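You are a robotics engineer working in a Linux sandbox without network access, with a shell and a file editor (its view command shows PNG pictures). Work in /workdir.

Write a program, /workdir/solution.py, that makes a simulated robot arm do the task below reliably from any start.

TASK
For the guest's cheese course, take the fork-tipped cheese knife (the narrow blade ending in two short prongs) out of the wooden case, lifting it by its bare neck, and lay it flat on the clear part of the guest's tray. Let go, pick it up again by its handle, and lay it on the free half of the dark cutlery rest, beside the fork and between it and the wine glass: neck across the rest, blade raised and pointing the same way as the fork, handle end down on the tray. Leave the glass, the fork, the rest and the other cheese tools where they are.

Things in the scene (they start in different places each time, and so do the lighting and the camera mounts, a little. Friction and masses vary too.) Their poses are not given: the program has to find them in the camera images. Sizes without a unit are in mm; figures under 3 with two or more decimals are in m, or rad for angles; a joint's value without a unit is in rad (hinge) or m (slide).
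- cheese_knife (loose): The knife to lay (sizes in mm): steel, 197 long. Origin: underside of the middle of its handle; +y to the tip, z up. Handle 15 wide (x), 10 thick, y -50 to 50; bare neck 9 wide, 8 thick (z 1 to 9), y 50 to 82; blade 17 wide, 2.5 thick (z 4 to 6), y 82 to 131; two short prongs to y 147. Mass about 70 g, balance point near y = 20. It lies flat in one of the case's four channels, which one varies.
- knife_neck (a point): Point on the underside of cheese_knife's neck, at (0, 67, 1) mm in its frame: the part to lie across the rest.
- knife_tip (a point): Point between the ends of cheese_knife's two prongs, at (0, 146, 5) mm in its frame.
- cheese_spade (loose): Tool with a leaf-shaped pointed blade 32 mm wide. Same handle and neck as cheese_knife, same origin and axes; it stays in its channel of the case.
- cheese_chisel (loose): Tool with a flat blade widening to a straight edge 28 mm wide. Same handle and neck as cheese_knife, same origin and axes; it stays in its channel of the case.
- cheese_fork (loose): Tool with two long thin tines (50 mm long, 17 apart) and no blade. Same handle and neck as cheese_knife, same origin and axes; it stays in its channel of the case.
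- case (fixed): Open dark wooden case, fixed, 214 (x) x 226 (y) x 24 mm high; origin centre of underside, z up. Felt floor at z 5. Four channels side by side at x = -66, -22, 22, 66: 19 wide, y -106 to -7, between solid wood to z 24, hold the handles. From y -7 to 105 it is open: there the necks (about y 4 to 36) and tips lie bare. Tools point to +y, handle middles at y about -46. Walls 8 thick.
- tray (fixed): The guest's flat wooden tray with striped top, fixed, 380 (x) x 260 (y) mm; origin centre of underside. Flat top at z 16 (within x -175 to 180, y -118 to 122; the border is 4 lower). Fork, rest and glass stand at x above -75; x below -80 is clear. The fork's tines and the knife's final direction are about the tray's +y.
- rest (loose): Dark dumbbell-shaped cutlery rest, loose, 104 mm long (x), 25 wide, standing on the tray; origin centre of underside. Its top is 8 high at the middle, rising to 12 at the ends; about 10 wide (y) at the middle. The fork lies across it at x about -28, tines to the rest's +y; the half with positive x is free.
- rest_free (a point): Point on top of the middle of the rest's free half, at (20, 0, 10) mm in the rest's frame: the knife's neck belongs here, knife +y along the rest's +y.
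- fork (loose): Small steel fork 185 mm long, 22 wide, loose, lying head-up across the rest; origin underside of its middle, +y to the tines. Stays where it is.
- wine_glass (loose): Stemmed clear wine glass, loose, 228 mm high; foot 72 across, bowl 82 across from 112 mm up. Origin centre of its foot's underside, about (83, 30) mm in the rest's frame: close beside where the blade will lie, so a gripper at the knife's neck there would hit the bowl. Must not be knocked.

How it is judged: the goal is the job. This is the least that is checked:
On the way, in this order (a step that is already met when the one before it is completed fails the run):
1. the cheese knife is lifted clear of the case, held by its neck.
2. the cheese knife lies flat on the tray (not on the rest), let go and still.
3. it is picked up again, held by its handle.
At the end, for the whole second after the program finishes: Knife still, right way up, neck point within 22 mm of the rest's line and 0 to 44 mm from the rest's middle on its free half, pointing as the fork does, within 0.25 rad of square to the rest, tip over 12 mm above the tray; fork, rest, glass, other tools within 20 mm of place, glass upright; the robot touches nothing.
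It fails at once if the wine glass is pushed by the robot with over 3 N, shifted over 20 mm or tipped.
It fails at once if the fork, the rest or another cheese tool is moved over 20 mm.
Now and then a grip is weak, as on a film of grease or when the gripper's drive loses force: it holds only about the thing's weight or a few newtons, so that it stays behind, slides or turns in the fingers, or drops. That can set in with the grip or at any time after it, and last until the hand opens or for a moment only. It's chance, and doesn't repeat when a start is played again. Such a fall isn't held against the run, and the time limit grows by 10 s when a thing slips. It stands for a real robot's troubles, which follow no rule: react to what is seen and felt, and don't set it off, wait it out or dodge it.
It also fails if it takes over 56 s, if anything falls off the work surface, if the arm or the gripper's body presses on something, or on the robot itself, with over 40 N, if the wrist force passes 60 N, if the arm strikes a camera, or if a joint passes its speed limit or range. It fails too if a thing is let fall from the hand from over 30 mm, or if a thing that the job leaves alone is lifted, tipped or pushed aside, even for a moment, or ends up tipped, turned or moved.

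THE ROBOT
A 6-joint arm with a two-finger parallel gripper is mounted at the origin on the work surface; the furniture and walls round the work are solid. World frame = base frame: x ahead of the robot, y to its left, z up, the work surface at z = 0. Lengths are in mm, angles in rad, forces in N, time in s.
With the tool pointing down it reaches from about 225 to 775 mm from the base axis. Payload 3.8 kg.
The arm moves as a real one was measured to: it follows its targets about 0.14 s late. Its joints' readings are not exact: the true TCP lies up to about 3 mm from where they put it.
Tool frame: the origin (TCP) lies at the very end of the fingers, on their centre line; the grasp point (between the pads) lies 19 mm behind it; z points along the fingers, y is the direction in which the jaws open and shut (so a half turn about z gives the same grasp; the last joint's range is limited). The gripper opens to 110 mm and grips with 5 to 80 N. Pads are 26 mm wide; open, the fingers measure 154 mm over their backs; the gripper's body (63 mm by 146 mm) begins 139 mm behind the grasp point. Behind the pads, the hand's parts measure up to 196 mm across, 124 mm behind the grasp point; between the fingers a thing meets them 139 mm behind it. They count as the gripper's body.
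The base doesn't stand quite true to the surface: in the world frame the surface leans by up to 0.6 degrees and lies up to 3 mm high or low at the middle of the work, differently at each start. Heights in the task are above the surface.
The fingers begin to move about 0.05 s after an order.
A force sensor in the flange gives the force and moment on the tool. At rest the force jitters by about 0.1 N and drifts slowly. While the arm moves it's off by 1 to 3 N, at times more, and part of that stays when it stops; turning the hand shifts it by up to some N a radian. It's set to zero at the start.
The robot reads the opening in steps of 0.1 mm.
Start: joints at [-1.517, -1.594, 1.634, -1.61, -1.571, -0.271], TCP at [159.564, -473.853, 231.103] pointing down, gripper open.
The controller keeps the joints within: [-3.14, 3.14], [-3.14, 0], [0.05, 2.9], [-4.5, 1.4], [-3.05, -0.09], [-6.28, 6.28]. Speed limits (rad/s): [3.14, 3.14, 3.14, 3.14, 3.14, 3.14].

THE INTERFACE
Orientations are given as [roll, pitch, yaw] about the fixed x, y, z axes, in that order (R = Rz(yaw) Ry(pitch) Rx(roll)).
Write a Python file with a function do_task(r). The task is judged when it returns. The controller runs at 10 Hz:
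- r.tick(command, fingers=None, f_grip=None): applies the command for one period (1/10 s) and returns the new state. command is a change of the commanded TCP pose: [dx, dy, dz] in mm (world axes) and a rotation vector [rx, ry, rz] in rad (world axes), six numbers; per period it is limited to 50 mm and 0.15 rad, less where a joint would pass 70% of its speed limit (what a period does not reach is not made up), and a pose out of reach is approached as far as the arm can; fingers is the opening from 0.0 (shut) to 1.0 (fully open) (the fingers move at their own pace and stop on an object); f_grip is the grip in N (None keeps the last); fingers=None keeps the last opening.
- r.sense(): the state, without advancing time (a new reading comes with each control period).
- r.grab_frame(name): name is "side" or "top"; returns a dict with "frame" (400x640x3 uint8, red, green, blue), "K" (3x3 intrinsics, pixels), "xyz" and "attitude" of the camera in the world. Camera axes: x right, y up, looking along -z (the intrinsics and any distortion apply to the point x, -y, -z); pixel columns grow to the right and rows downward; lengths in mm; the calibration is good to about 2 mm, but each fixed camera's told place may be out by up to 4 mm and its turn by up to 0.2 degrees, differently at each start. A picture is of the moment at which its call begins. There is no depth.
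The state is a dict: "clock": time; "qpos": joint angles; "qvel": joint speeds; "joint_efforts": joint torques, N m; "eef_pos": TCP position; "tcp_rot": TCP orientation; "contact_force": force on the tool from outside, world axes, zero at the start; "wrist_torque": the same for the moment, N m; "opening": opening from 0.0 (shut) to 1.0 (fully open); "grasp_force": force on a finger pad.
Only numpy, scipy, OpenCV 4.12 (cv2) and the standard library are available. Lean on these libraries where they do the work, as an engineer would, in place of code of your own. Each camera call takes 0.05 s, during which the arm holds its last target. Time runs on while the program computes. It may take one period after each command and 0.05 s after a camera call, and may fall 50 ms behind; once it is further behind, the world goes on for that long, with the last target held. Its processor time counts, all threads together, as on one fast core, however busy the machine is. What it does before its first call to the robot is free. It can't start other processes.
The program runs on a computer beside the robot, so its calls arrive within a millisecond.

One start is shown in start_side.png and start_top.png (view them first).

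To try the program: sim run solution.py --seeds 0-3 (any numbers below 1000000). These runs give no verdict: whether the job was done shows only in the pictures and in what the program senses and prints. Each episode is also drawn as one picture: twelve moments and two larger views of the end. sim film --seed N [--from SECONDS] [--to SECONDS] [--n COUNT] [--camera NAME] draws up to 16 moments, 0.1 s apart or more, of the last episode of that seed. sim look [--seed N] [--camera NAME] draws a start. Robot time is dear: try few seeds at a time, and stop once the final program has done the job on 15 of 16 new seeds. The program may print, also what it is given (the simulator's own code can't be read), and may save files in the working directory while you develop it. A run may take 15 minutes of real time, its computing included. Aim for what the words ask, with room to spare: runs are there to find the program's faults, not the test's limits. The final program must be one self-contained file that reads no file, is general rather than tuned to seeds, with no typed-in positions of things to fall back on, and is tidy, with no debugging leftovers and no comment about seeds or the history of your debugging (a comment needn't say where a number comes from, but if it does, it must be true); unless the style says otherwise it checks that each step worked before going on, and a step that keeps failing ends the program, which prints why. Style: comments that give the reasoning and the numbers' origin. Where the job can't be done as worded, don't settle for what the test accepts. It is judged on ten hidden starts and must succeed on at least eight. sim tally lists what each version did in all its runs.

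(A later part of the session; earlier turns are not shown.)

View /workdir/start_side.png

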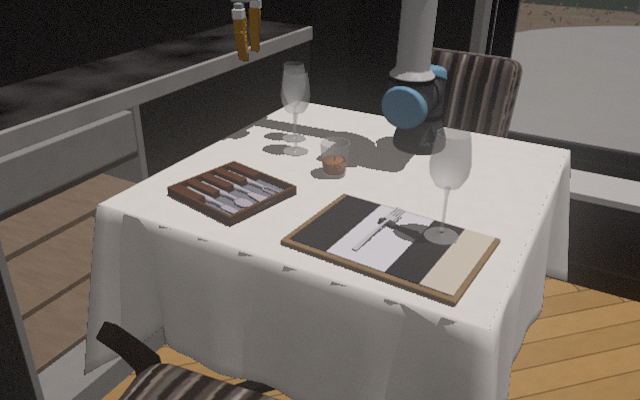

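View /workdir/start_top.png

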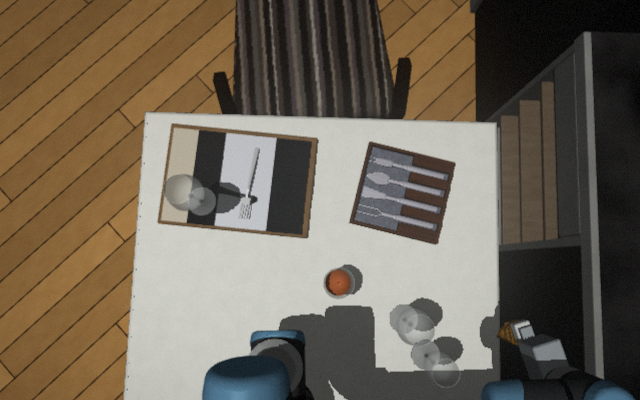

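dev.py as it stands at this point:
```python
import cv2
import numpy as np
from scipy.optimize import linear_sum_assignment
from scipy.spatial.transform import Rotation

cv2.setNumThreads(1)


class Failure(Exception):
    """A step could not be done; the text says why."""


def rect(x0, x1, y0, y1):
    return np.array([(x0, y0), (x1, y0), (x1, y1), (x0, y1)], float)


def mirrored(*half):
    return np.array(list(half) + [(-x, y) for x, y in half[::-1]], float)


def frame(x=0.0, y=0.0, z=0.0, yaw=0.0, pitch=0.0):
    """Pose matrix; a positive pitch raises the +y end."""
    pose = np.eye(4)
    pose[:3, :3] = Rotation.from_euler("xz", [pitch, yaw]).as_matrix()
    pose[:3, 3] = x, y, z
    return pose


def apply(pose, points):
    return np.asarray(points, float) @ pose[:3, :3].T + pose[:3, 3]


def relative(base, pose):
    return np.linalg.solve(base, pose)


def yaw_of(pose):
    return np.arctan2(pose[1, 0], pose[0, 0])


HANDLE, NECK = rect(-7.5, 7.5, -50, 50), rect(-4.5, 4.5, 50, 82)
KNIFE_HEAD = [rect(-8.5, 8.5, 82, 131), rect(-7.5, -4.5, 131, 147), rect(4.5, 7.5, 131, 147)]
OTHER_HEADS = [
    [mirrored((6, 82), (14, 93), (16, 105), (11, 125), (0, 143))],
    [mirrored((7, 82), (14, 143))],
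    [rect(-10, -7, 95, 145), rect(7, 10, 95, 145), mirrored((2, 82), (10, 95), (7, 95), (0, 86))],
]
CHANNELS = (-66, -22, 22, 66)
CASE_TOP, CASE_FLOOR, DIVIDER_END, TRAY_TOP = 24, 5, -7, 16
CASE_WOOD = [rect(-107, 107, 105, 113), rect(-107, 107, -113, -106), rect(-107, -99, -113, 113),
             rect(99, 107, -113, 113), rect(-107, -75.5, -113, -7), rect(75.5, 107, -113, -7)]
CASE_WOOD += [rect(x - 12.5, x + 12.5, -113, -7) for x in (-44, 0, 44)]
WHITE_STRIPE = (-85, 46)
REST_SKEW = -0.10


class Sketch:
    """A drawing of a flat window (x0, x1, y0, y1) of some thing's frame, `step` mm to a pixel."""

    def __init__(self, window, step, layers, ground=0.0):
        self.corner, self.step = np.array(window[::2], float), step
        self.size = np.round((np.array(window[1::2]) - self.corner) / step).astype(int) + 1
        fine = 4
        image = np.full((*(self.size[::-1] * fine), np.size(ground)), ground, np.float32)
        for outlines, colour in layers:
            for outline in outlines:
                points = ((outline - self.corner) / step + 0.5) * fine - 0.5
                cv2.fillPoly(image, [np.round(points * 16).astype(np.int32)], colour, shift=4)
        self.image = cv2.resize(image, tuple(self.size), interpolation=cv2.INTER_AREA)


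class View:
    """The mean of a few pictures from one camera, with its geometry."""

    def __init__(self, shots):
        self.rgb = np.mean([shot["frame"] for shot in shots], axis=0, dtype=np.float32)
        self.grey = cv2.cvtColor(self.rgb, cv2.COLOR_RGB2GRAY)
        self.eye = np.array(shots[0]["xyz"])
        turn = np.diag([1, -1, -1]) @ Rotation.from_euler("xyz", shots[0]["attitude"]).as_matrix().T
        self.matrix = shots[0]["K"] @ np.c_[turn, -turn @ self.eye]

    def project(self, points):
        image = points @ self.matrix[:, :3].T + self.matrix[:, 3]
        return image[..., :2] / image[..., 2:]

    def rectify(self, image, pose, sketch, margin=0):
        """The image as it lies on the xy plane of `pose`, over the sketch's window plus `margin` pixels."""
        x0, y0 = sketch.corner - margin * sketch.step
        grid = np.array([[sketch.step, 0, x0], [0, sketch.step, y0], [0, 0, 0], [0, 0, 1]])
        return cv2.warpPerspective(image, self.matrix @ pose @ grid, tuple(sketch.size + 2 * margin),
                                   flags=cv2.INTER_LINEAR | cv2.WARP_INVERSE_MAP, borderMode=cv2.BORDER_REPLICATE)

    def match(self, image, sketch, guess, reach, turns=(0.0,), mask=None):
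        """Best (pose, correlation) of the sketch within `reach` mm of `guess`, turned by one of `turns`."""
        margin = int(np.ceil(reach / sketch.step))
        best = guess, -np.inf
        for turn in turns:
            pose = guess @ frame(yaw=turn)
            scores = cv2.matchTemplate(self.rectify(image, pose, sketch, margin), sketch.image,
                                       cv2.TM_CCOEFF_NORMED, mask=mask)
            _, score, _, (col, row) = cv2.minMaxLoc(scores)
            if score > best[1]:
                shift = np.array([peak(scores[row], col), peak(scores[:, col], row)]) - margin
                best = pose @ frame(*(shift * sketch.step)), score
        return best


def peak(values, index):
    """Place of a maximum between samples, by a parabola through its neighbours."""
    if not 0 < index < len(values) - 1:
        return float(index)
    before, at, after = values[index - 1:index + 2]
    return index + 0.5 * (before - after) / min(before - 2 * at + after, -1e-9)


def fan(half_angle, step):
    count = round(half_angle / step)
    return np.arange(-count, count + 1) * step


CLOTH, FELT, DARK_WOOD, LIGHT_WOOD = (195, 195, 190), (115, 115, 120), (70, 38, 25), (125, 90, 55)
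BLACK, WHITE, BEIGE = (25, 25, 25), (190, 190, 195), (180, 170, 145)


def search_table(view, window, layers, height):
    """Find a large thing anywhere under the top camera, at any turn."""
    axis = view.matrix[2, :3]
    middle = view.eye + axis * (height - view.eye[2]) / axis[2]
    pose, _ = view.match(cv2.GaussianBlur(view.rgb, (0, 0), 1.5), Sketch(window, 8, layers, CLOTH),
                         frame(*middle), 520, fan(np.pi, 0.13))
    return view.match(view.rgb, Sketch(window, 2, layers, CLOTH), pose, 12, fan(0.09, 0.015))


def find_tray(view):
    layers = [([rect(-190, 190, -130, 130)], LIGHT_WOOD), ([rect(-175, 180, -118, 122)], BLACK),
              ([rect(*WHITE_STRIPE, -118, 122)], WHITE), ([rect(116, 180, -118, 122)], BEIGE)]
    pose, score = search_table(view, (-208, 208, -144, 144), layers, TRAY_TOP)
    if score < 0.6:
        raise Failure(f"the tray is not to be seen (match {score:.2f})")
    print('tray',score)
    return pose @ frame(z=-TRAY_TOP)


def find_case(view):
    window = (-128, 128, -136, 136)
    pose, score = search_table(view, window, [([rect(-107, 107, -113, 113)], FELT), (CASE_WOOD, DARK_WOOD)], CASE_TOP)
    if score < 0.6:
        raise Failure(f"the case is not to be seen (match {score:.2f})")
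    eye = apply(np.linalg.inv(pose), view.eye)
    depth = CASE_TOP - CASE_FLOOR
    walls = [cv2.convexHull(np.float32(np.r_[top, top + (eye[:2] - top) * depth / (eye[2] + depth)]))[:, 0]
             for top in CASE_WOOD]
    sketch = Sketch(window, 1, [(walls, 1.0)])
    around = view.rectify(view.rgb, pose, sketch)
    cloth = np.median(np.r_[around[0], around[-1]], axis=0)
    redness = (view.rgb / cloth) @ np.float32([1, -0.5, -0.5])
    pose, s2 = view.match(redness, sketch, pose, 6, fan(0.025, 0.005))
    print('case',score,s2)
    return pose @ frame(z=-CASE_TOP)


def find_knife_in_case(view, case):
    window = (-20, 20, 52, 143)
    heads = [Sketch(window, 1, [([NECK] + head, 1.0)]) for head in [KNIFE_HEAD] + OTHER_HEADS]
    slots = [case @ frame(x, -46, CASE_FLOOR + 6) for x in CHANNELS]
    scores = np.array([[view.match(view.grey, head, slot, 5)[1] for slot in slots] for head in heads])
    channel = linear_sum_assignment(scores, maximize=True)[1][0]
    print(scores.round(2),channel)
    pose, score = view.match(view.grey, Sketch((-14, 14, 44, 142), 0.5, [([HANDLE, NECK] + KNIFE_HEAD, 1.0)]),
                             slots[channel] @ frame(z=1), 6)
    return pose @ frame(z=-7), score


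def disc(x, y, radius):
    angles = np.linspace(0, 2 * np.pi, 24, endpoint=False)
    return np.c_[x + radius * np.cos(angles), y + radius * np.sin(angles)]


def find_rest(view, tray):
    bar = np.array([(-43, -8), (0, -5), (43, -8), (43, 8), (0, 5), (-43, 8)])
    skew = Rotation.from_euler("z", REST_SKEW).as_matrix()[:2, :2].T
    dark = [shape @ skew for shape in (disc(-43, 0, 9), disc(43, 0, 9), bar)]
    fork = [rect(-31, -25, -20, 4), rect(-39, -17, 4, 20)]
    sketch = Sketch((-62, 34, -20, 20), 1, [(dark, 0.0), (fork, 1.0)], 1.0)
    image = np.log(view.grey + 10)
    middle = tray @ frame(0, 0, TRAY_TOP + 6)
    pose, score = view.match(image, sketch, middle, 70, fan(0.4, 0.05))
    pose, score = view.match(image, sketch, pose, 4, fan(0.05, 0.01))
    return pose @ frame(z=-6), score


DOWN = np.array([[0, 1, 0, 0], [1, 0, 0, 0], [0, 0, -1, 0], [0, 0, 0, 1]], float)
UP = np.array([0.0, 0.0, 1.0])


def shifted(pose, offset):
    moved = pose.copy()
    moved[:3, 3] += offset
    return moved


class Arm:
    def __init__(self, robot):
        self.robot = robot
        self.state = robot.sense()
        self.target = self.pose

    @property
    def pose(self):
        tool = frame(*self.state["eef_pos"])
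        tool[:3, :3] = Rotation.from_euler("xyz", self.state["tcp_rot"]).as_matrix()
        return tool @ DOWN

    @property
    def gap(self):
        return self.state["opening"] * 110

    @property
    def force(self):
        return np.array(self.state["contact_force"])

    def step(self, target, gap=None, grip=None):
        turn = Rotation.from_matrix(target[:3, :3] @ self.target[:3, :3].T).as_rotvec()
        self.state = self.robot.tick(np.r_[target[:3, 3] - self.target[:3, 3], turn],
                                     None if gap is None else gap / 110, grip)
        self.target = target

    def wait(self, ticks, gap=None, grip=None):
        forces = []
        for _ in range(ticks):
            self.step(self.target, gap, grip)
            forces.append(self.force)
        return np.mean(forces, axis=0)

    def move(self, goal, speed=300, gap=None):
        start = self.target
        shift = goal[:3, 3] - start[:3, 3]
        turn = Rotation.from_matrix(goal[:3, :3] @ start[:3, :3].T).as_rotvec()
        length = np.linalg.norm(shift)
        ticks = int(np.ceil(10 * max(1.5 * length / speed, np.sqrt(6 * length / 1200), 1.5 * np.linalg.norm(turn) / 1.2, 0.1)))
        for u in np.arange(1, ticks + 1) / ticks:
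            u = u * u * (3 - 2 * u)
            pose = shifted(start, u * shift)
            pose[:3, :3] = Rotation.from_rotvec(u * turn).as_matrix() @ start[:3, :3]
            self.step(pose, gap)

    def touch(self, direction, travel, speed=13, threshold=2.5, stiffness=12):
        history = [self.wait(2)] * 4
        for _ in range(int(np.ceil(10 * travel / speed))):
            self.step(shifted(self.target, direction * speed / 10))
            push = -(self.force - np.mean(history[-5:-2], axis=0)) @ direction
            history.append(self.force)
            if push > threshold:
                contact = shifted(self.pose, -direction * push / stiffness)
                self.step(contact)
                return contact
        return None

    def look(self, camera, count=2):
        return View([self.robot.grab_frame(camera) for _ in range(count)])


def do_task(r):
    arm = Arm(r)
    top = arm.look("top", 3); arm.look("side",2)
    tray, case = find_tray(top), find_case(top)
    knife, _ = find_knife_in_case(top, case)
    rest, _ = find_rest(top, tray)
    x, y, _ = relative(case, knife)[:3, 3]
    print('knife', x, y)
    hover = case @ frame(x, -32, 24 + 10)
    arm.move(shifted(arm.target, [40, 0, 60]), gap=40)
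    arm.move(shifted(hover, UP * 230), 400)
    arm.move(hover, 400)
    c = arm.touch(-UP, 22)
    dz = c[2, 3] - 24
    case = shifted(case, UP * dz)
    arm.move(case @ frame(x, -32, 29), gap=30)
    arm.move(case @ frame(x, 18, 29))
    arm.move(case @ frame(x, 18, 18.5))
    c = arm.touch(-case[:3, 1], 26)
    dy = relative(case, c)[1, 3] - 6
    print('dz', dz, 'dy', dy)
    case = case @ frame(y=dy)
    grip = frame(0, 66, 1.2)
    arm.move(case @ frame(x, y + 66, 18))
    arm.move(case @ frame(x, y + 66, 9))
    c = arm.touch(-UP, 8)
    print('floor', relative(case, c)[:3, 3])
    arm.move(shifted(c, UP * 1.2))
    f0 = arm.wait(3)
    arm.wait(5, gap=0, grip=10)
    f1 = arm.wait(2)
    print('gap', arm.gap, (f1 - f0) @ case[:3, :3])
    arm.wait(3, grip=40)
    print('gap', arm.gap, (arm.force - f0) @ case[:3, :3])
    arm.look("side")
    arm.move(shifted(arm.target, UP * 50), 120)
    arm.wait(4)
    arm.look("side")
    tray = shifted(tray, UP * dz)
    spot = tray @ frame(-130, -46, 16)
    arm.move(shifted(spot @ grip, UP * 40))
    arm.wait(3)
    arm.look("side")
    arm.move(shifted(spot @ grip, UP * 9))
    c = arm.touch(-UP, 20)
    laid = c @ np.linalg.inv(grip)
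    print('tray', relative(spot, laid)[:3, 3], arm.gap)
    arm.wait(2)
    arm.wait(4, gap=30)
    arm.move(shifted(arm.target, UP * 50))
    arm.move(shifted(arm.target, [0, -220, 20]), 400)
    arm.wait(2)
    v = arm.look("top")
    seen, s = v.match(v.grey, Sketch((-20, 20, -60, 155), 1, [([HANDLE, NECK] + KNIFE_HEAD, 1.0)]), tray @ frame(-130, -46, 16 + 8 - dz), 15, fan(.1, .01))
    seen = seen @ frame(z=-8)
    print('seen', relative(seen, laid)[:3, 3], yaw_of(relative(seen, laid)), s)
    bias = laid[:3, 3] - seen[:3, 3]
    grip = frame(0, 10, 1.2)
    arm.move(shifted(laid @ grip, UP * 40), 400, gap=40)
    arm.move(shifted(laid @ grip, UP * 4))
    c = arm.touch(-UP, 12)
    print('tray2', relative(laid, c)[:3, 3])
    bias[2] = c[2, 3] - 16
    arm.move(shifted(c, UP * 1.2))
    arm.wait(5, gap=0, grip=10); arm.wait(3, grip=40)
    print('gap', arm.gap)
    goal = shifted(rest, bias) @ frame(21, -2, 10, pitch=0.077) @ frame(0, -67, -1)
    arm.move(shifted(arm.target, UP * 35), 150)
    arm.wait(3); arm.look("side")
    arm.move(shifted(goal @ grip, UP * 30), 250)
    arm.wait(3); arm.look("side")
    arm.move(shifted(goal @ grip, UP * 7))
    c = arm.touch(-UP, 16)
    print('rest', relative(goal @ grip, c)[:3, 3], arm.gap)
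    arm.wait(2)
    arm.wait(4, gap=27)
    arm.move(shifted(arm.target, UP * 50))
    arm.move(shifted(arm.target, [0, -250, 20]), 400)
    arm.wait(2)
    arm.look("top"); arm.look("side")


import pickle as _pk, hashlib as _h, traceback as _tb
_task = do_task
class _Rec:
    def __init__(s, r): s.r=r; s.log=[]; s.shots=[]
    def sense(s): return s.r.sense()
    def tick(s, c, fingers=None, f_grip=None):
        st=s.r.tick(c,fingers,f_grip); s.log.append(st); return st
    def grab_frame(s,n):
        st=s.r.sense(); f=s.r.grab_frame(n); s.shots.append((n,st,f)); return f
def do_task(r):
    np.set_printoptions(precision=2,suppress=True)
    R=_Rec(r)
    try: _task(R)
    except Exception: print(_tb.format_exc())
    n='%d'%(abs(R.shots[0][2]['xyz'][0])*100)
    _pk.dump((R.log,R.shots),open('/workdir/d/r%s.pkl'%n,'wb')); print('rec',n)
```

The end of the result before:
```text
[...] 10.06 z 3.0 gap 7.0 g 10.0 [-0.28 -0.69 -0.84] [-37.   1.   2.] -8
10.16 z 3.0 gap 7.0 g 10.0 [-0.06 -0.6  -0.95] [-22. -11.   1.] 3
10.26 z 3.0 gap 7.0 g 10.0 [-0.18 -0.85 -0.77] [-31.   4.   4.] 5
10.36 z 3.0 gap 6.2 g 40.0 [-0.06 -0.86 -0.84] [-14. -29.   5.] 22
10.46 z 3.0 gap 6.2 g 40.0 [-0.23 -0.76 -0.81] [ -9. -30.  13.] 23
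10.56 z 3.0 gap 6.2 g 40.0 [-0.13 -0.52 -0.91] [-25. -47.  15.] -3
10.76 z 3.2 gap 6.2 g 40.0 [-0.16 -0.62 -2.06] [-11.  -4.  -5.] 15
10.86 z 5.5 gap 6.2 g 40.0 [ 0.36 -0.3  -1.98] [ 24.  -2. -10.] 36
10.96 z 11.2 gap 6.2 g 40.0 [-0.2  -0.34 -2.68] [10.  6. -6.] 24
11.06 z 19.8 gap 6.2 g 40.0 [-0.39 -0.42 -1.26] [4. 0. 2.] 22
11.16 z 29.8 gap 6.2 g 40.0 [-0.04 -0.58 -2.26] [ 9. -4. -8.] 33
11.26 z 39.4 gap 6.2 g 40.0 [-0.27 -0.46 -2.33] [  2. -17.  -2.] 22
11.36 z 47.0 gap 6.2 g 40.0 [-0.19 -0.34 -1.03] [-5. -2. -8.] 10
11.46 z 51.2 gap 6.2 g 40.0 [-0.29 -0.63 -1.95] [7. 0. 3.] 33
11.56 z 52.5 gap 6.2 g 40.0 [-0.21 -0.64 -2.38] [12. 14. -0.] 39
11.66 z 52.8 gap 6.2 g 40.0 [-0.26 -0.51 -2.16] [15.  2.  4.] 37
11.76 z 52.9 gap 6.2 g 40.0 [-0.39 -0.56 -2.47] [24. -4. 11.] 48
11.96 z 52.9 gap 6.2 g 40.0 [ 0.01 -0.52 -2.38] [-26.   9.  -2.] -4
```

```bash
cd /workdir; cat > solution.py <<'E'
"""Move the fork-tipped cheese knife from its case to the tray, then onto the cutlery rest.

The top camera finds everything by matching drawings of the things to rectified pictures. Camera
and arm can disagree by more than the 3 mm that the pads have to spare on the neck, so the fingers
feel for the fixed case before the first grasp. Each carry is watched, and each laying is checked
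in a picture; a knife that has slipped is found again and picked up where it lies.

Lengths are in mm, angles in rad, forces in N. Sizes are from the task's text unless noted.
"""
import cv2
import numpy as np
from scipy.optimize import linear_sum_assignment
from scipy.spatial.transform import Rotation

cv2.setNumThreads(1)  # processor time of all threads is charged, so more of them gain nothing


class Failure(Exception):
    """The job cannot go on; the text says why."""


class Slip(Exception):
    """The knife is not, or no longer, in the fingers; it has to be looked for."""


# ---------------------------------------------------------------- geometry

UP = np.array([0.0, 0.0, 1.0])


def frame(x=0.0, y=0.0, z=0.0, yaw=0.0, pitch=0.0):
    """Pose matrix; a positive pitch raises the +y end."""
    pose = np.eye(4)
    pose[:3, :3] = Rotation.from_euler("xz", [pitch, yaw]).as_matrix()
    pose[:3, 3] = x, y, z
    return pose


def shifted(pose, offset):
    return frame(*offset) @ pose


def relative(base, pose):
    return np.linalg.solve(base, pose)


def apply(pose, points):
    return np.asarray(points, float) @ pose[:3, :3].T + pose[:3, 3]


def yaw_of(pose):
    return np.arctan2(pose[1, 0], pose[0, 0])


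def fan(half_angle, step):
    count = round(half_angle / step)
    return np.arange(-count, count + 1) * step


def rect(x0, x1, y0, y1):
    return np.array([(x0, y0), (x1, y0), (x1, y1), (x0, y1)], float)


def disc(x, y, radius):
    angles = np.linspace(0, 2 * np.pi, 24, endpoint=False)
    return np.c_[x + radius * np.cos(angles), y + radius * np.sin(angles)]


def mirrored(*half):
    """Outline that is symmetric about the y axis, from its right half."""
    return np.array(list(half) + [(-x, y) for x, y in half[::-1]], float)


def at_height(outline, z):
    return np.c_[outline, np.full(len(outline), z)]


# ---------------------------------------------------------------- the things, each in its own frame

HANDLE, NECK = rect(-7.5, 7.5, -50, 50), rect(-4.5, 4.5, 50, 82)
KNIFE_HEAD = [rect(-8.5, 8.5, 82, 131), rect(-7.5, -4.5, 131, 147), rect(4.5, 7.5, 131, 147)]
KNIFE = [HANDLE, NECK] + KNIFE_HEAD
BALANCE_Y, NECK_Y = 20, 66
OTHER_HEADS = [  # spade, chisel and cheese fork; the outlines are read off pictures
    [mirrored((6, 82), (14, 93), (16, 105), (11, 125), (0, 143))],
    [mirrored((7, 82), (14, 143))],
    [rect(-10, -7, 95, 145), rect(7, 10, 95, 145), mirrored((2, 82), (10, 95), (7, 95), (0, 86))],
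]

CASE_TOP, CASE_FLOOR, DIVIDER_END = 24, 5, -7
SLOTS = [frame(x, -46, CASE_FLOOR) for x in (-66, -22, 22, 66)]
CASE_OUTLINE = rect(-107, 107, -113, 113)
CASE_WOOD = [rect(-107, 107, 105, 113), rect(-107, 107, -113, -106),
             rect(-107, -99, -113, 113), rect(99, 107, -113, 113),
             rect(-107, -75.5, -113, DIVIDER_END), rect(75.5, 107, -113, DIVIDER_END),
             *(rect(x - 12.5, x + 12.5, -113, DIVIDER_END) for x in (-44, 0, 44))]

TRAY_TOP = 16
TRAY_OUTLINE, TRAY_FLAT = rect(-190, 190, -130, 130), rect(-175, 180, -118, 122)
TRAY_SPOT = frame(-130, -46, TRAY_TOP)  # centres the knife on the clear part, already pointing as the fork does

# In pictures the rest is a bar between two knobs, 0.1 rad askew of the square to the fork.
REST_OUTLINES = [apply(frame(yaw=-0.1), at_height(outline, 0))[:, :2] for outline in
                 (disc(-43, 0, 9), disc(43, 0, 9), mirrored((0, -5), (43, -8), (43, 8), (0, 5)))]
FORK_HANDLE, FORK_HEAD = rect(-34, -22, -127, 4), rect(-39, -17, 4, 58)  # in the rest's frame
# Neck point on the skewed bar, 10 high. It is 117 from the handle's end and 1 above its underside,
# so the knife slopes by 9 / 117.
ON_REST = frame(21, -2, 10, pitch=9 / 117) @ frame(0, -67, -1)
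GLASS_FOOT, BOWL_RADIUS, GLASS_HEIGHT = (83, 30, 0), 41, 228

# Rough colours, read off pictures. Matching is by correlation, so only their contrasts matter.
CLOTH, FELT, DARK_WOOD, LIGHT_WOOD = (195, 195, 190), (115, 115, 120), (70, 38, 25), (125, 90, 55)
BLACK, WHITE, BEIGE = (25, 25, 25), (190, 190, 195), (180, 170, 145)


# ---------------------------------------------------------------- seeing

class Sketch:
    """A drawing of the window (x0, x1, y0, y1) of a thing's frame, `step` mm to a pixel."""

    def __init__(self, window, step, layers, ground=0.0):
        self.corner, self.step = np.array(window[::2], float), step
        self.size = np.round((np.array(window[1::2]) - self.corner) / step).astype(int) + 1
        fine = 4  # drawn finer and shrunk, for edges that fall between pixels
        image = np.full((*(self.size[::-1] * fine), np.size(ground)), ground, np.float32)
        for outlines, colour in layers:
            for outline in outlines:
                fill(image, ((outline - self.corner) / step + 0.5) * fine - 0.5, colour)
        self.image = cv2.resize(image, tuple(self.size), interpolation=cv2.INTER_AREA)


def fill(image, points, colour):
    cv2.fillPoly(image, [np.round(points * 16).astype(np.int32)], colour, shift=4)


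def peak(values, index):
    """Place of a maximum between samples, by a parabola through its neighbours."""
    if not 0 < index < len(values) - 1:
        return float(index)
    before, at, after = values[index - 1:index + 2]
    return index + 0.5 * (before - after) / min(before - 2 * at + after, -1e-9)


class View:
    """The mean of a few pictures from one camera, with the camera's geometry."""

    def __init__(self, shots):
        self.rgb = np.mean([shot["frame"] for shot in shots], axis=0, dtype=np.float32)
        self.grey = cv2.cvtColor(self.rgb, cv2.COLOR_RGB2GRAY)
        self.eye = np.array(shots[0]["xyz"])
        turn = np.diag([1, -1, -1]) @ Rotation.from_euler("xyz", shots[0]["attitude"]).as_matrix().T
        self.matrix = shots[0]["K"] @ np.c_[turn, -turn @ self.eye]

    def project(self, points):
        image = points @ self.matrix[:, :3].T + self.matrix[:, 3]
        return image[..., :2] / image[..., 2:]

    def rectify(self, image, pose, sketch, margin=0):
        """The image as it lies on the xy plane of `pose`, over the sketch's window plus `margin` pixels."""
        x0, y0 = sketch.corner - margin * sketch.step
        grid = np.array([[sketch.step, 0, x0], [0, sketch.step, y0], [0, 0, 0], [0, 0, 1]])
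        return cv2.warpPerspective(image, self.matrix @ pose @ grid, tuple(sketch.size + 2 * margin),
                                   flags=cv2.INTER_LINEAR | cv2.WARP_INVERSE_MAP, borderMode=cv2.BORDER_REPLICATE)

    def match(self, image, sketch, guess, height, reach, turns=(0.0,), method=cv2.TM_CCOEFF_NORMED):
        """Best (pose, score) of a sketch of what lies `height` above a thing's origin.

        The search goes `reach` mm each way from `guess`, at each of the `turns`.
        """
        margin = int(np.ceil(reach / sketch.step))
        best = guess, -np.inf
        for turn in turns:
            pose = guess @ frame(yaw=turn)
            patch = self.rectify(image, pose @ frame(z=height), sketch, margin)
            scores = cv2.matchTemplate(patch, sketch.image, method)
            _, score, _, (col, row) = cv2.minMaxLoc(scores)
            if score > best[1]:
                shift = np.array([peak(scores[row], col), peak(scores[:, col], row)]) - margin
                best = pose @ frame(*(shift * sketch.step)), score
        return best


def require(score, least, name):
    if not score >= least:
        raise Failure(f"cannot make out {name} (match {score:.2f})")


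def search_table(view, name, window, layers, height):
    """Find a large thing anywhere on the table under the top camera, at any turn."""
    axis = view.matrix[2, :3]
    middle = view.eye - axis * view.eye[2] / axis[2]
    pose, _ = view.match(cv2.GaussianBlur(view.rgb, (0, 0), 1.5), Sketch(window, 8, layers, CLOTH),
                         frame(*middle), height, 520, fan(np.pi, 0.13))
    pose, score = view.match(view.rgb, Sketch(window, 2, layers, CLOTH), pose, height, 12, fan(0.09, 0.015))
    require(score, 0.6, name)
    return pose


def find_tray(view):
    layers = [([TRAY_OUTLINE], LIGHT_WOOD), ([TRAY_FLAT], BLACK),  # the stripes are read off pictures
              ([rect(-85, 46, -118, 122)], WHITE), ([rect(116, 180, -118, 122)], BEIGE)]
    return search_table(view, "the tray", (-208, 208, -144, 144), layers, TRAY_TOP)


def find_case(view):
    window = (-128, 128, -136, 136)
    pose = search_table(view, "the case", window, [([CASE_OUTLINE], FELT), (CASE_WOOD, DARK_WOOD)], CASE_TOP)
    # For the last millimetres, draw the walls' sides as the camera sees them, and match redness
    # against the cloth's colour, which shadows do not change.
    eye = apply(np.linalg.inv(pose), view.eye)
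    slant = (CASE_TOP - CASE_FLOOR) / (eye[2] - CASE_FLOOR)
    walls = [cv2.convexHull(np.float32(np.r_[top, top + (eye[:2] - top) * slant]))[:, 0] for top in CASE_WOOD]
    sketch = Sketch(window, 1, [(walls, 1.0)])
    around = view.rectify(view.rgb, pose @ frame(z=CASE_TOP), sketch)
    cloth = np.median(np.r_[around[0], around[-1]], axis=0)
    redness = (view.rgb / cloth) @ np.float32([1, -0.5, -0.5])
    return view.match(redness, sketch, pose, CASE_TOP, 6, fan(0.025, 0.005))[0]


def find_tools(view, case):
    """Poses of the knife and of the other three tools. Giving each head a channel of its own settles look-alikes."""
    heads = [Sketch((-20, 20, 52, 143), 1, [([NECK] + head, 1.0)]) for head in [KNIFE_HEAD] + OTHER_HEADS]
    scores = np.array([[view.match(view.grey, head, case @ slot, 6, 5)[1] for slot in SLOTS] for head in heads])
    slot, *others = (case @ SLOTS[index] for index in linear_sum_assignment(scores, maximize=True)[1])
    knife, score = view.match(view.grey, Sketch((-14, 14, 44, 142), 0.5, [(KNIFE, 1.0)]), slot, 7, 6)
    require(score, 0.55, "the cheese knife in the case")
    return knife, others


def find_rest(view, tray):
    # The free knob may lie on a black stripe, so it is left out; the fork's head, which hides part
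    # of the bar, tells the ends apart. In the logarithm, the glass's shadow leaves contrasts unchanged.
    fork = [rect(-31, -25, -20, 4), FORK_HEAD]
    sketch = Sketch((-62, 34, -20, 20), 1, [(REST_OUTLINES, 0.0), (fork, 1.0)], 1.0)
    image = np.log(view.grey + 10)
    pose, _ = view.match(image, sketch, tray @ frame(z=TRAY_TOP), 6, 80, fan(0.4, 0.05))
    pose, score = view.match(image, sketch, pose, 6, 4, fan(0.05, 0.01))
    require(score, 0.55, "the cutlery rest")
    return pose


class Relief:
    """Height above the table of what has been drawn into it, on a 2 mm grid over the arm's reach."""

    STEP, REACH = 2, 1000

    def __init__(self):
        self.grid = np.zeros((2 * self.REACH // self.STEP,) * 2, np.float32)

    def draw(self, pose, outlines, height):
        for outline in outlines:
            fill(self.grid, (apply(pose, at_height(outline, 0))[:, :2] + self.REACH) / self.STEP, pose[2, 3] + height)

    def under(self, points):
        cells = np.round((points[:, :2] + self.REACH) / self.STEP).astype(int)
        return self.grid[cells[:, 1], cells[:, 0]]


class Scene:
    """Where things are, as the top camera tells it."""

    def __init__(self, view):
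        self.view = view
        self.tray, self.case = find_tray(view), find_case(view)
        self.knife, tools = find_tools(view, self.case)
        self.rest = find_rest(view, self.tray)
        self.spot, self.goal = self.tray @ TRAY_SPOT, self.rest @ ON_REST
        self.glass = apply(self.rest, GLASS_FOOT)

        self.fixed, self.loose = Relief(), Relief()  # what the fingers may touch, and what they must not
        self.fixed.draw(self.tray, [TRAY_OUTLINE], TRAY_TOP - 4)
        self.fixed.draw(self.tray, [TRAY_FLAT], TRAY_TOP)
        self.fixed.draw(self.case, [CASE_OUTLINE], CASE_FLOOR)
        self.fixed.draw(self.case, CASE_WOOD, CASE_TOP)
        for tool, head in zip(tools, OTHER_HEADS):
            self.loose.draw(tool, head, 6)
            self.loose.draw(tool, [HANDLE, NECK], 10)
        self.loose.draw(self.rest, [disc(*GLASS_FOOT[:2], 36)], 5)
        self.loose.draw(self.rest, REST_OUTLINES, 10)
        for y in range(-127, 58, 5):  # the fork slopes from its end on the tray up over the rest
            half = 6 if y < 4 else 11
            self.loose.draw(self.rest, [rect(-28 - half, -28 + half, y, y + 5)], 3 + 11 * (y + 127) / 127)

    def settled(self, knife):
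        """The knife's pose with the height and slope that put its balance point lowest on what lies under it."""
        flat = frame(*knife[:2, 3], yaw=yaw_of(knife))
        along = np.arange(-48.0, 146, 2)
        line = apply(flat, np.outer(along, [0, 1, 0]))
        underside = np.select([along < 50, along < 82], [0, 1], 4)
        support = np.maximum(self.fixed.under(line), self.loose.under(line)) - underside
        slopes = fan(0.4, 0.004)
        heights = np.max(support - np.outer(slopes, along), axis=1)
        best = np.argmin(heights + BALANCE_Y * slopes)
        return flat @ frame(z=heights[best], pitch=np.arctan(slopes[best]))

    def find_on_spot(self, view):
        """The knife where it was meant to be laid, bright on the black stripe; None if it is not there."""
        sketch = Sketch((-20, 20, -60, 155), 1, [(KNIFE, 1.0)])
        knife, score = view.match(view.grey, sketch, self.spot, 8, 16, fan(0.1, 0.01))
        print('spot', score)
        return knife if score > 0.8 else None

    def find_anywhere(self, view, near):
        """The knife within 200 mm of `near`, as the steel-coloured thing that was not in the first picture."""
        blade = self.view.project(apply(self.knife, [(0, y, 6) for y in range(90, 125, 5)]))
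        steel = np.median(self.view.rgb[tuple(np.round(blade).astype(int).T[::-1])], axis=0)
        before = self.view.rgb.copy()
        for outline in KNIFE:
            fill(before, self.view.project(apply(self.knife, at_height(outline, 7))), (0, 0, 0))
        changed = np.clip((np.abs(view.rgb - before).mean(axis=2) - 4) / 16, 0, 1)
        like_steel = np.exp(-(np.abs(view.rgb - steel).mean(axis=2) / (0.25 * steel.mean())) ** 2)
        evidence = changed * (0.3 + 0.7 * like_steel)
        window = (-21, 21, -60, 156)
        knife, _ = view.match(evidence, Sketch(window, 3, [(KNIFE, 1.0)]), frame(*near[:2, 3], 15), 8, 200, fan(np.pi, 0.06), cv2.TM_CCOEFF)
        sketch = Sketch(window, 1, [(KNIFE, 1.0)])
        knife, score = view.match(evidence, sketch, self.settled(knife), 8, 10, fan(0.06, 0.01))
        print('anywhere', score)
        require(score, 0.3, "the knife")
        return self.settled(knife)


def swing_in_hand(view, before, knife, hold_y):
    return 0.0


# ---------------------------------------------------------------- moving

# The "hand" frame is the tool frame turned so that it is level with a knife in the fingers:
# origin at the fingertips, x across the jaws, y along the knife, z up.
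HAND_IN_TOOL = np.array([[0, 1, 0, 0], [1, 0, 0, 0], [0, 0, -1, 0], [0, 0, 0, 1]], float)
FULL_GAP, PAD_HALF = 110, 13
# Half sizes and height above the fingertips of the hand's widest part. It is 196 across when
# open; with the gaps used here the 146 of the body is the widest.
BODY_HALF, BODY_HEIGHT = np.array([73, 31.5]), 143
FAST, CARRY, SLOW = 430, 260, 120  # mm/s; the controller allows 500
ACCELERATION, TURN_RATE = 1200, 1.1


class Arm:
    """Smooth moves and guarded touches. It keeps the commanded pose, as the controller takes only changes of it."""

    def __init__(self, robot):
        self.robot = robot
        self.state = robot.sense()
        self.target = self.pose
        self.glass = None
        self.holding = False

    @property
    def pose(self):
        tool = frame(*self.state["eef_pos"])
        tool[:3, :3] = Rotation.from_euler("xyz", self.state["tcp_rot"]).as_matrix()
        return tool @ HAND_IN_TOOL

    @property
    def gap(self):
        return self.state["opening"] * FULL_GAP

    @property
    def force(self):
        return np.array(self.state["contact_force"])

    def look(self, camera, count=2):
        return View([self.robot.grab_frame(camera) for _ in range(count)])

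    def step(self, target, gap=None, grip=None):
        turn = Rotation.from_matrix(target[:3, :3] @ self.target[:3, :3].T).as_rotvec()
        self.state = self.robot.tick(np.r_[target[:3, 3] - self.target[:3, 3], turn],
                                     None if gap is None else gap / FULL_GAP, grip)
        self.target = target
        if self.holding and self.gap < 3:
            self.holding = False
            raise Slip("the knife left the fingers")

    def wait(self, ticks, gap=None, grip=None):
        """Stand still; returns the mean force over the last two periods."""
        forces = []
        for _ in range(ticks):
            self.step(self.target, gap, grip)
            forces.append(self.force)
        return np.mean(forces[-2:], axis=0)

    def glass_clearance(self, hand):
        """Distance from the hand's body to the wine glass, taken as a cylinder as wide as its bowl."""
        if hand[2, 3] > self.glass[2] + GLASS_HEIGHT + 10:
            return np.inf
        body = hand @ frame(z=BODY_HEIGHT)
        axis = apply(np.linalg.inv(body), [*self.glass[:2], body[2, 3]])
        return np.linalg.norm(np.maximum(np.abs(axis[:2]) - BODY_HALF, 0)) - BOWL_RADIUS

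    def move(self, goal, speed=FAST, gap=None, grip=None, via=None):
        """Go to `goal` in a straight line, or on a curve that sets out towards the point `via` and turns late."""
        start = self.target
        first, last = start[:3, 3], goal[:3, 3]
        middle = (first + last) / 2 if via is None else via
        turn = Rotation.from_matrix(goal[:3, :3] @ start[:3, :3].T).as_rotvec()
        order = 1 if via is None else 2
        # Trapezoidal speed, sized for whichever of travel and turn needs longer.
        length = 2 * max(np.linalg.norm(middle - first), np.linalg.norm(last - middle))
        ramp = min(speed / ACCELERATION, np.sqrt(length / ACCELERATION))
        cruise = max(length / speed, order * np.linalg.norm(turn) / TURN_RATE, ramp, 0.1)
        rates = np.convolve(np.ones(int(np.ceil(10 * cruise))), np.ones(int(10 * ramp) + 1))
        path = []
        for u in np.cumsum(rates) / rates.sum():
            pose = frame(*((1 - u) ** 2 * first + 2 * u * (1 - u) * middle + u ** 2 * last))
            pose[:3, :3] = Rotation.from_rotvec(u ** order * turn).as_matrix() @ start[:3, :3]
            path.append(pose)
        if min(map(self.glass_clearance, path)) < 8:
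            raise Failure("the hand would come too near the wine glass")
        unloaded = self.force
        for pose in path:
            self.step(pose, gap, grip)
            if np.linalg.norm(self.force - unloaded) > 28:  # moving and turning alone shift the reading by up to 15
                self.step(self.pose)
                raise Failure("the hand ran into something")

    def touch(self, direction, travel):
        """Creep along `direction` and stop on the first thing met; returns whether there was one.

        Against the table the arm's target gives 6 N/mm, so 13 mm/s with its lag presses about 15 N.
        The sensor wanders while moving, so the push is measured against the readings just before.
        """
        history = [self.wait(2)] * 4
        count = int(np.ceil(travel / 1.3))
        for tick in range(count + 2):  # two more periods for the lagging arm to arrive
            self.step(shifted(self.target, direction * (travel / count if tick < count else 0)))
            push = (np.mean(history[-5:-2], axis=0) - self.force) @ direction
            history.append(self.force)
            if push > 2.5:
                self.step(shifted(self.pose, -direction * push / 12))  # the reported pose gives 1 mm to 12 N
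                return True
        return False


# ---------------------------------------------------------------- the job

TRIES = 4
LIGHT_GRIP, FIRM_GRIP = 10, 40
PAD_GIVE = 2.0  # at the light grip the gap reads this much less than the steel's width (measured)
TIP_LIFT = 1.2  # fingertips above the surface while gripping
HANDLE_Y = 15  # near the balance point, and 20 mm clear of the glass when the knife is on the rest


class Job:
    def __init__(self, robot):
        self.arm = Arm(robot)
        self.scene = Scene(self.arm.look("top", 3))
        self.empty_side_view = self.arm.look("side")
        self.arm.glass = self.scene.glass
        # From just above its start the arm hides nothing, and its fingertips pass over the glasses.
        self.lookout = shifted(self.arm.target, 45 * UP)
        # What to add to a place the top camera tells, to get the arm's coordinates for it.
        self.case_offset, self.tray_offset = np.zeros(3), np.zeros(3)
        self.out_of_case = False

    def for_arm(self, pose):
        """A pose seen by the top camera in the arm's coordinates, blending the offsets at case and tray."""
        case, spot = self.scene.case[:2, 3], self.scene.spot[:2, 3]
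        share = np.clip((pose[:2, 3] - case) @ (spot - case) / np.sum((spot - case) ** 2), 0, 1)
        return shifted(pose, (1 - share) * self.case_offset + share * self.tray_offset)

    def overhead(self, hand):
        return shifted(hand, (self.lookout[2, 3] - hand[2, 3]) * UP)

    def reach(self, hand, gap):
        """Bring the empty hand to a pose; from the lookout it stays high until it is straight above."""
        if self.arm.target[2, 3] > self.lookout[2, 3] - 1:
            self.arm.move(self.overhead(hand), gap=gap)
        elif np.linalg.norm(self.arm.target[:2, 3] - hand[:2, 3]) > 20:
            self.arm.move(shifted(hand, 25 * UP), gap=gap)
        self.arm.move(hand, gap=gap)

    def look_for_knife(self, near):
        self.arm.move(self.overhead(self.arm.target))
        self.arm.move(self.lookout)
        self.arm.wait(1)
        return self.scene.find_anywhere(self.arm.look("top", 3), near)

    def feel_case(self):
        """Touch the top and then the ends of the dividers beside the knife, to learn the offset up and along it."""
        arm, case = self.arm, self.scene.case
        lane = case @ frame(x=relative(case, self.scene.knife)[0, 3])
        arm.move(self.lookout, gap=40)
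        self.reach(lane @ frame(0, -32, CASE_TOP + 11), 40)  # surface and arm may be 9 off in height
        if not arm.touch(-UP, 22):
            raise Failure("did not feel the top of the case")
        rise = (arm.target[2, 3] - CASE_TOP) * UP
        lane = shifted(lane, rise)
        arm.move(lane @ frame(0, -32, CASE_TOP + 5))
        arm.move(lane @ frame(0, 19, CASE_TOP + 5), gap=30)
        arm.move(lane @ frame(0, 19, CASE_TOP - 5.5))  # below the wood's top, 3.5 above the handles
        if not arm.touch(-lane[:3, 1], 26):
            raise Failure("did not feel the dividers of the case")
        along = relative(lane, arm.target)[1, 3] - (DIVIDER_END + PAD_HALF)
        self.case_offset = self.tray_offset = rise + along * lane[:3, 1]
        print('offset', self.case_offset)

    def choose_hold(self, knife, places):
        """The first of the places along the knife where the fingers have room, and how low their tips may go."""
        footprint = np.array([(x, y, 0) for x in range(-21, 22, 3) for y in range(-15, 16, 3)])
        for y in places:
            hand = knife @ frame(y=y)
            points = apply(hand, footprint)
            fixed = np.max(self.scene.fixed.under(points) - points[:, 2])
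            loose = np.max(self.scene.loose.under(points) - points[:, 2])
            if max(fixed + TIP_LIFT, loose + 2) < 6 and self.arm.glass_clearance(hand) > 12:
                return y, max(fixed, loose + 2, 0), max(loose + 2, -5 if fixed > -3 else -1)
        raise Failure("the knife lies where the fingers have no room to take it")

    def close_fingers(self):
        """Shut lightly, and give way sideways if that jams the knife against the wall of its channel."""
        arm = self.arm
        free = arm.wait(3)
        force = arm.wait(4, gap=0, grip=LIGHT_GRIP)
        for _ in range(5):
            across = arm.target[:3, 0]
            push = (force - free) @ across
            print('  push', push, arm.gap)
            if abs(push) < 1.3:
                break
            arm.step(shifted(arm.target, across * np.clip(push / 2.5, -3, 3)))
            force = arm.wait(3)

    def grasp(self, knife, places):
        """Take the knife firmly; returns the hand's pose in the knife's frame."""
        arm = self.arm
        y, expected, lowest = self.choose_hold(knife, places)
        width = 9 if y == NECK_Y else 15
        gap = width + 21
        base = self.for_arm(knife) @ frame(y=y)
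        sidesteps = [7, -7] if relative(knife, self.scene.case)[0, 3] > 0 else [-7, 7]  # away from the case's wall first
        aim = base
        self.reach(aim @ frame(z=13), gap)
        for _ in range(TRIES):
            arm.move(aim @ frame(z=expected + 5), SLOW)
            if arm.touch(-aim[:3, 2], expected + 5 - lowest):
                arm.move(arm.target @ frame(z=TIP_LIFT))
            height = relative(aim, arm.target)[2, 3]
            print('  height', y, expected, lowest, height)
            if height > expected + TIP_LIFT + 4 and sidesteps:  # a finger stands on the knife or on a wall
                arm.move(aim @ frame(z=height + 6))
                aim = base @ frame(x=sidesteps.pop(0))
                arm.move(aim @ frame(z=height + 6))
                continue
            self.close_fingers()
            excess = arm.gap + PAD_GIVE - width
            if abs(excess) < 2.2:
                arm.wait(2, grip=FIRM_GRIP)
                arm.holding = True
                return frame(0, y, np.clip(height, -1, 6) if expected > 0 or lowest > -5 else TIP_LIFT)
            arm.wait(3, gap=gap)
            if y != NECK_Y or not 4 < excess < 10:
                arm.move(arm.target @ frame(z=15), SLOW)
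                raise Slip(f"the fingers closed to {width + excess:.0f} mm instead of {width}")
            # The pads overlap the handle (6 wider than the neck) or the blade (8 wider).
            aim = arm.target @ frame(0, 3.5 if excess < 7 else -3.5, -height)
        raise Failure("cannot get the fingers round the knife")

    def release(self):
        self.arm.holding = False
        self.arm.wait(3, gap=self.arm.gap + 16)

    def pick_up(self, knife, places, lift):
        """Grasp and lift. A knife that turns in the fingers is set back and taken afresh."""
        arm = self.arm
        hold = self.grasp(knife, places)
        low = arm.target
        arm.move(shifted(low, lift * UP), SLOW)
        arm.wait(2)
        swing = swing_in_hand(arm.look("side"), self.empty_side_view, arm.pose @ np.linalg.inv(hold), hold[1, 3])
        if abs(swing) > 0.15:
            self.set_down(low)
            raise Slip(f"the knife turned in the fingers by {swing:.2f} rad")
        return hold

    def set_down(self, hand):
        """Lower the knife until it is felt to lie, and let go; returns the hand's pose at that moment."""
        arm = self.arm
        # The light grip lets the knife turn until both its ends are borne.
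        arm.move(shifted(hand, 8 * UP), SLOW)
        arm.wait(1, grip=LIGHT_GRIP)
        if not arm.touch(-UP, 18):
            raise Failure("felt nothing under the knife")
        print('  down', relative(hand, arm.target)[:3, 3])
        arm.wait(1)
        self.release()
        laid = arm.target
        arm.move(shifted(laid, 35 * UP), CARRY)
        return laid

    def case_to_tray(self):
        """Returns the knife's pose once it is seen lying flat on the clear part of the tray."""
        arm, scene = self.arm, self.scene
        knife = scene.knife
        for _ in range(TRIES):
            try:
                places = (NECK_Y, BALANCE_Y, 0, 35, -20) if self.out_of_case else (NECK_Y,)
                hold = self.pick_up(knife, places, CASE_TOP + 35 - knife[2, 3])
                self.out_of_case = True
                hand = self.for_arm(scene.spot) @ hold
                # Setting out along the knife's own channel keeps it off the other tools, should it slip.
                ahead = 0.35 * np.linalg.norm(hand[:2, 3] - arm.target[:2, 3])
                arm.move(shifted(hand, 28 * UP), CARRY, via=apply(arm.target, (0, ahead, 0)))
                laid = self.set_down(hand) @ np.linalg.inv(hold)
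                arm.move(shifted(arm.target, 40 * UP - 230 * scene.tray[:3, 0]))  # out of the top camera's way
                arm.wait(2)
                knife = scene.find_on_spot(arm.look("top"))
                if knife is None:
                    raise Slip("the knife is not where it was laid")
            except Slip as reason:
                print(f"{reason}: looking for it")
                knife = self.look_for_knife(arm.target)
                print('found', relative(scene.case, knife)[:3, 3], yaw_of(relative(scene.case, knife)), knife[2, 1])
                continue
            # The knife, laid by the arm and seen by the camera, gives the offset next to the rest.
            offset = laid[:3, 3] - knife[:3, 3]
            print('tray offset', offset, yaw_of(relative(laid, knife)))
            if np.linalg.norm(offset - self.tray_offset) < 12:
                self.tray_offset = offset
            return knife
        raise Failure("the knife kept slipping on its way to the tray")

    def tray_to_rest(self, knife):
        arm, scene = self.arm, self.scene
        for _ in range(TRIES):
            try:
                hold = self.pick_up(knife, (HANDLE_Y, 0, -15, -30), TRAY_TOP + 35 - knife[2, 3])
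                hand = self.for_arm(scene.goal) @ hold
                arm.move(shifted(hand, 30 * UP), CARRY)
                self.set_down(hand)
            except Slip as reason:
                print(f"{reason}: looking for it")
            knife = self.look_for_knife(arm.target)
            error = relative(scene.goal, knife)
            across, along, _ = apply(error, (0, 67, 0)) - (0, 67, 0)
            print('error', across, along, yaw_of(error), knife[2, 1])
            if abs(across) < 10 and abs(along) < 12 and abs(yaw_of(error)) < 0.12:
                return
            print("the knife is not on the rest yet")
        raise Failure("the knife would not stay on the rest")


def do_task(r):
    try:
        job = Job(r)
        job.feel_case()
        job.tray_to_rest(job.case_to_tray())
        print("done: the knife is seen lying on the rest")
    except Failure as reason:
        print(f"stopped: {reason}")
E
cat > rec.py <<'E'


import pickle as _pk, traceback as _tb
_task = do_task
class _Rec:
    """faults: list of (nth firm grip, delay s, kind, duration)"""
    def __init__(s, r): s.r=r; s.log=[]; s.shots=[]; s.n=0; s.t0=None; s.f=1.; s.faults=[]; s.w=0; s.fake=None
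    def sense(s): return s.r.sense()
    def tick(s, c, fingers=None, f_grip=None):
        now=s.r.sense()
        if fingers is not None: s.f=fingers
        if s.f>0: s.t0=None
        if f_grip==40 and s.t0 is None and s.f==0: s.n+=1; s.t0=now['clock']; s.w=9 if now['opening']*110<10 else 15
        f=s.f; fake=False
        for n,d,kind,dur in s.faults:
            if n==s.n and s.t0 is not None and d<=now['clock']-s.t0<d+dur:
                f=(s.w+(3 if kind=='drop' else -kind))/110; fake=kind!='drop'
        st=s.r.tick(c,f,f_grip); s.log.append(st)
        if fake and f>0:
            st=dict(st); st['opening']=(s.w-2.8)/110; st['grasp_force']=40.
        return st
    def grab_frame(s,n):
        st=s.r.sense(); f=s.r.grab_frame(n); s.shots.append((n,st,f))
        if len(s.shots)==1:
            s.id=int(abs(f['xyz'][0])*100); s.faults=FAULTS.get(s.id,FAULTS.get(0,[]))
        return f
def do_task(r):
    np.set_printoptions(precision=2,suppress=True)
    R=_Rec(r)
    try: _task(R)
    except Exception: print(_tb.format_exc())
    _pk.dump((R.log,R.shots),open('/workdir/d/%s%d.pkl'%(TAG,R.id),'wb')); print('rec',TAG,R.id,R.faults)
E
cat > mk.sh <<'E'
#!/bin/bash
# mk.sh tag faults seeds
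(cat solution.py; echo; echo "TAG='$1'; FAULTS=$2"; cat rec.py) > dev.py; sim run dev.py --seeds $3
E
chmod +x mk.sh; ./mk.sh a '{}' 4-7
```

```text
seed 4: ran (34.63 s, 0.58 s of it while the program computed)
  peaks (forces smoothed over 0.04 s; joint_speed as a share of its limit): {'wrist_N': 12.49, 'joint_speed': 0.45}
  printed:
    offset [-0.33 -1.54  3.18]
      height 66 0.0 -3.0 1.2154802945327674
      push 1.2857671963851074 7.206244343891402
    the knife left the fingers: looking for it
    anywhere 0.8861250281333923
    found [-21.96 -45.67   5.  ] 8.208279805036151e-17 0.0
      height 66 0.0 -3.0 0.5666187153923339
      push 0.042879687249679575 0.5057013574660634
    the fingers closed to 3 mm instead of 9: looking for it
    anywhere 0.8853101134300232
    found [-22.59 -45.55   5.  ] -0.009999999999999962 0.0
      height 66 0.0 -3.0 0.5561313912043744
      push -0.07877211682147013 0.5057013574660634
    the fingers closed to 3 mm instead of 9: looking for it
    anywhere 0.886075496673584
    found [-22.56 -45.56   5.  ] -0.009999999999999962 0.0
      height 66 0.0 -3.0 0.530791130785758
      push -0.11765123824402336 0.5057013574660634
    the fingers closed to 3 mm instead of 9: looking for it
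    anywhere 0.8853924870491028
    found [-22.58 -45.56   5.  ] -0.009999999999999962 0.0
    stopped: the knife kept slipping on its way to the tray
    rec a 36084 []
seed 5: ran (36.06 s, 0.51 s of it while the program computed)
  peaks (forces smoothed over 0.04 s; joint_speed as a share of its limit): {'wrist_N': 12.4, 'joint_speed': 0.38}
  printed:
    offset [-0.29 -2.6  -3.23]
      height 66 0.0 -3.0 1.8403830201307922
      push 0.18612903888324878 7.83837104072398
    the knife left the fingers: looking for it
    anywhere 0.8702865839004517
    found [ 65.16 -44.9    5.  ] -0.03 0.0
      height 66 0.0 -3.0 1.477718396674586
      push -0.24331374036115097 6.826968325791855
      down [-0.02 -0.04  1.07]
    spot 0.923454225063324
    tray offset [ 2.22 -1.12 -2.15] -4.329391772502723e-06
      height 15 0.0 -5 2.0533134256358476
      push -0.023472338889604382 13.021809954751129
      down [0.01 0.2  2.29]
    anywhere 0.8578043580055237
    error -0.6956005122352533 -1.3256086502720592 0.014892160495890247 0.07974522228289
    done: the knife is seen lying on the rest
    rec a 32697 []
seed 6: ran (50.3 s, 0.5 s of it while the program computed)
  peaks (forces smoothed over 0.04 s; joint_speed as a share of its limit): {'wrist_N': 18.12, 'joint_speed': 0.38}
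  printed:
    offset [0.04 0.72 1.79]
      height 66 0.0 -3.0 1.48870766444365
      push -5.943940771168665 7.585520361990951
      push -0.16658967176809528 6.953393665158371
      down [ 0.    0.01 -0.36]
    spot 0.9276552796363831
    tray offset [-3.27 -0.23  1.43] -2.032721931447378e-05
      height 15 1.7763568394002505e-15 -5 1.6985860904099366
      push 0.041178332599312716 12.895384615384616
      down [-0.03 -0.28  0.88]
    anywhere 0.6256120800971985
    error -2.242542778374674 19.97654423850298 0.03483463624073465 0.11130407644731856
    the knife is not on the rest yet
      height 0 0 -1 -0.9999999999999675
      push -0.06149244003942046 13.274660633484162
      down [ 0.01 -0.18  0.69]
    anywhere 0.6381468772888184
    error -0.5936272119744739 -14.725289769098914 0.024926102630493583 0.07181409847369781
    the knife is not on the rest yet
      height 15 0 -1 -0.9999999999999927
      push -0.26075420912616004 13.148235294117645
      down [-0.01 -0.13  0.36]
    anywhere 0.5991535186767578
    error -0.6110464863918719 -4.997251538614115 0.014987400778303702 0.07974522228288998
    done: the knife is seen lying on the rest
    rec a 34519 []
seed 7: ran (35.57 s, 0.52 s of it while the program computed)
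  peaks (forces smoothed over 0.04 s; joint_speed as a share of its limit): {'wrist_N': 12.81, 'joint_speed': 0.46}
  printed:
    offset [-0.33 -2.42 -1.23]
      height 66 0.0 -3.0 1.834303261493047
      push -1.3592566889367945 8.21764705882353
      push -0.4214959533708022 8.21764705882353
    the knife left the fingers: looking for it
    anywhere 0.8801442384719849
    found [-65.99 -44.19   5.  ] -0.014999999999999984 0.0
      height 66 0 -3.000000000000001 1.4617396194447456
      push -5.333718618220262 6.953393665158371
      push 0.6050707801117367 6.826968325791855
      down [-0.02 -0.07  1.29]
    spot 0.9177682399749756
    tray offset [-2.56 -2.24  0.07] 3.6677869654599506e-06
      height 15 1.7763568394002505e-15 -5 2.2394885948038703
      push -0.16967722584107384 13.021809954751129
      down [-0.   -0.01  1.61]
    anywhere 0.8574326634407043
    error 0.4515830692576688 2.7361902256122335 0.024926102630493583 0.08370520712978542
    done: the knife is seen lying on the rest
    rec a 34667 []
seed 4 drawn, picture: /workdir/pics/film_17_4.png
seed 5 drawn, picture: /workdir/pics/film_17_5.png
seed 6 drawn, picture: /workdir/pics/film_17_6.png
seed 7 drawn, picture: /workdir/pics/film_17_7.png
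4 run
```

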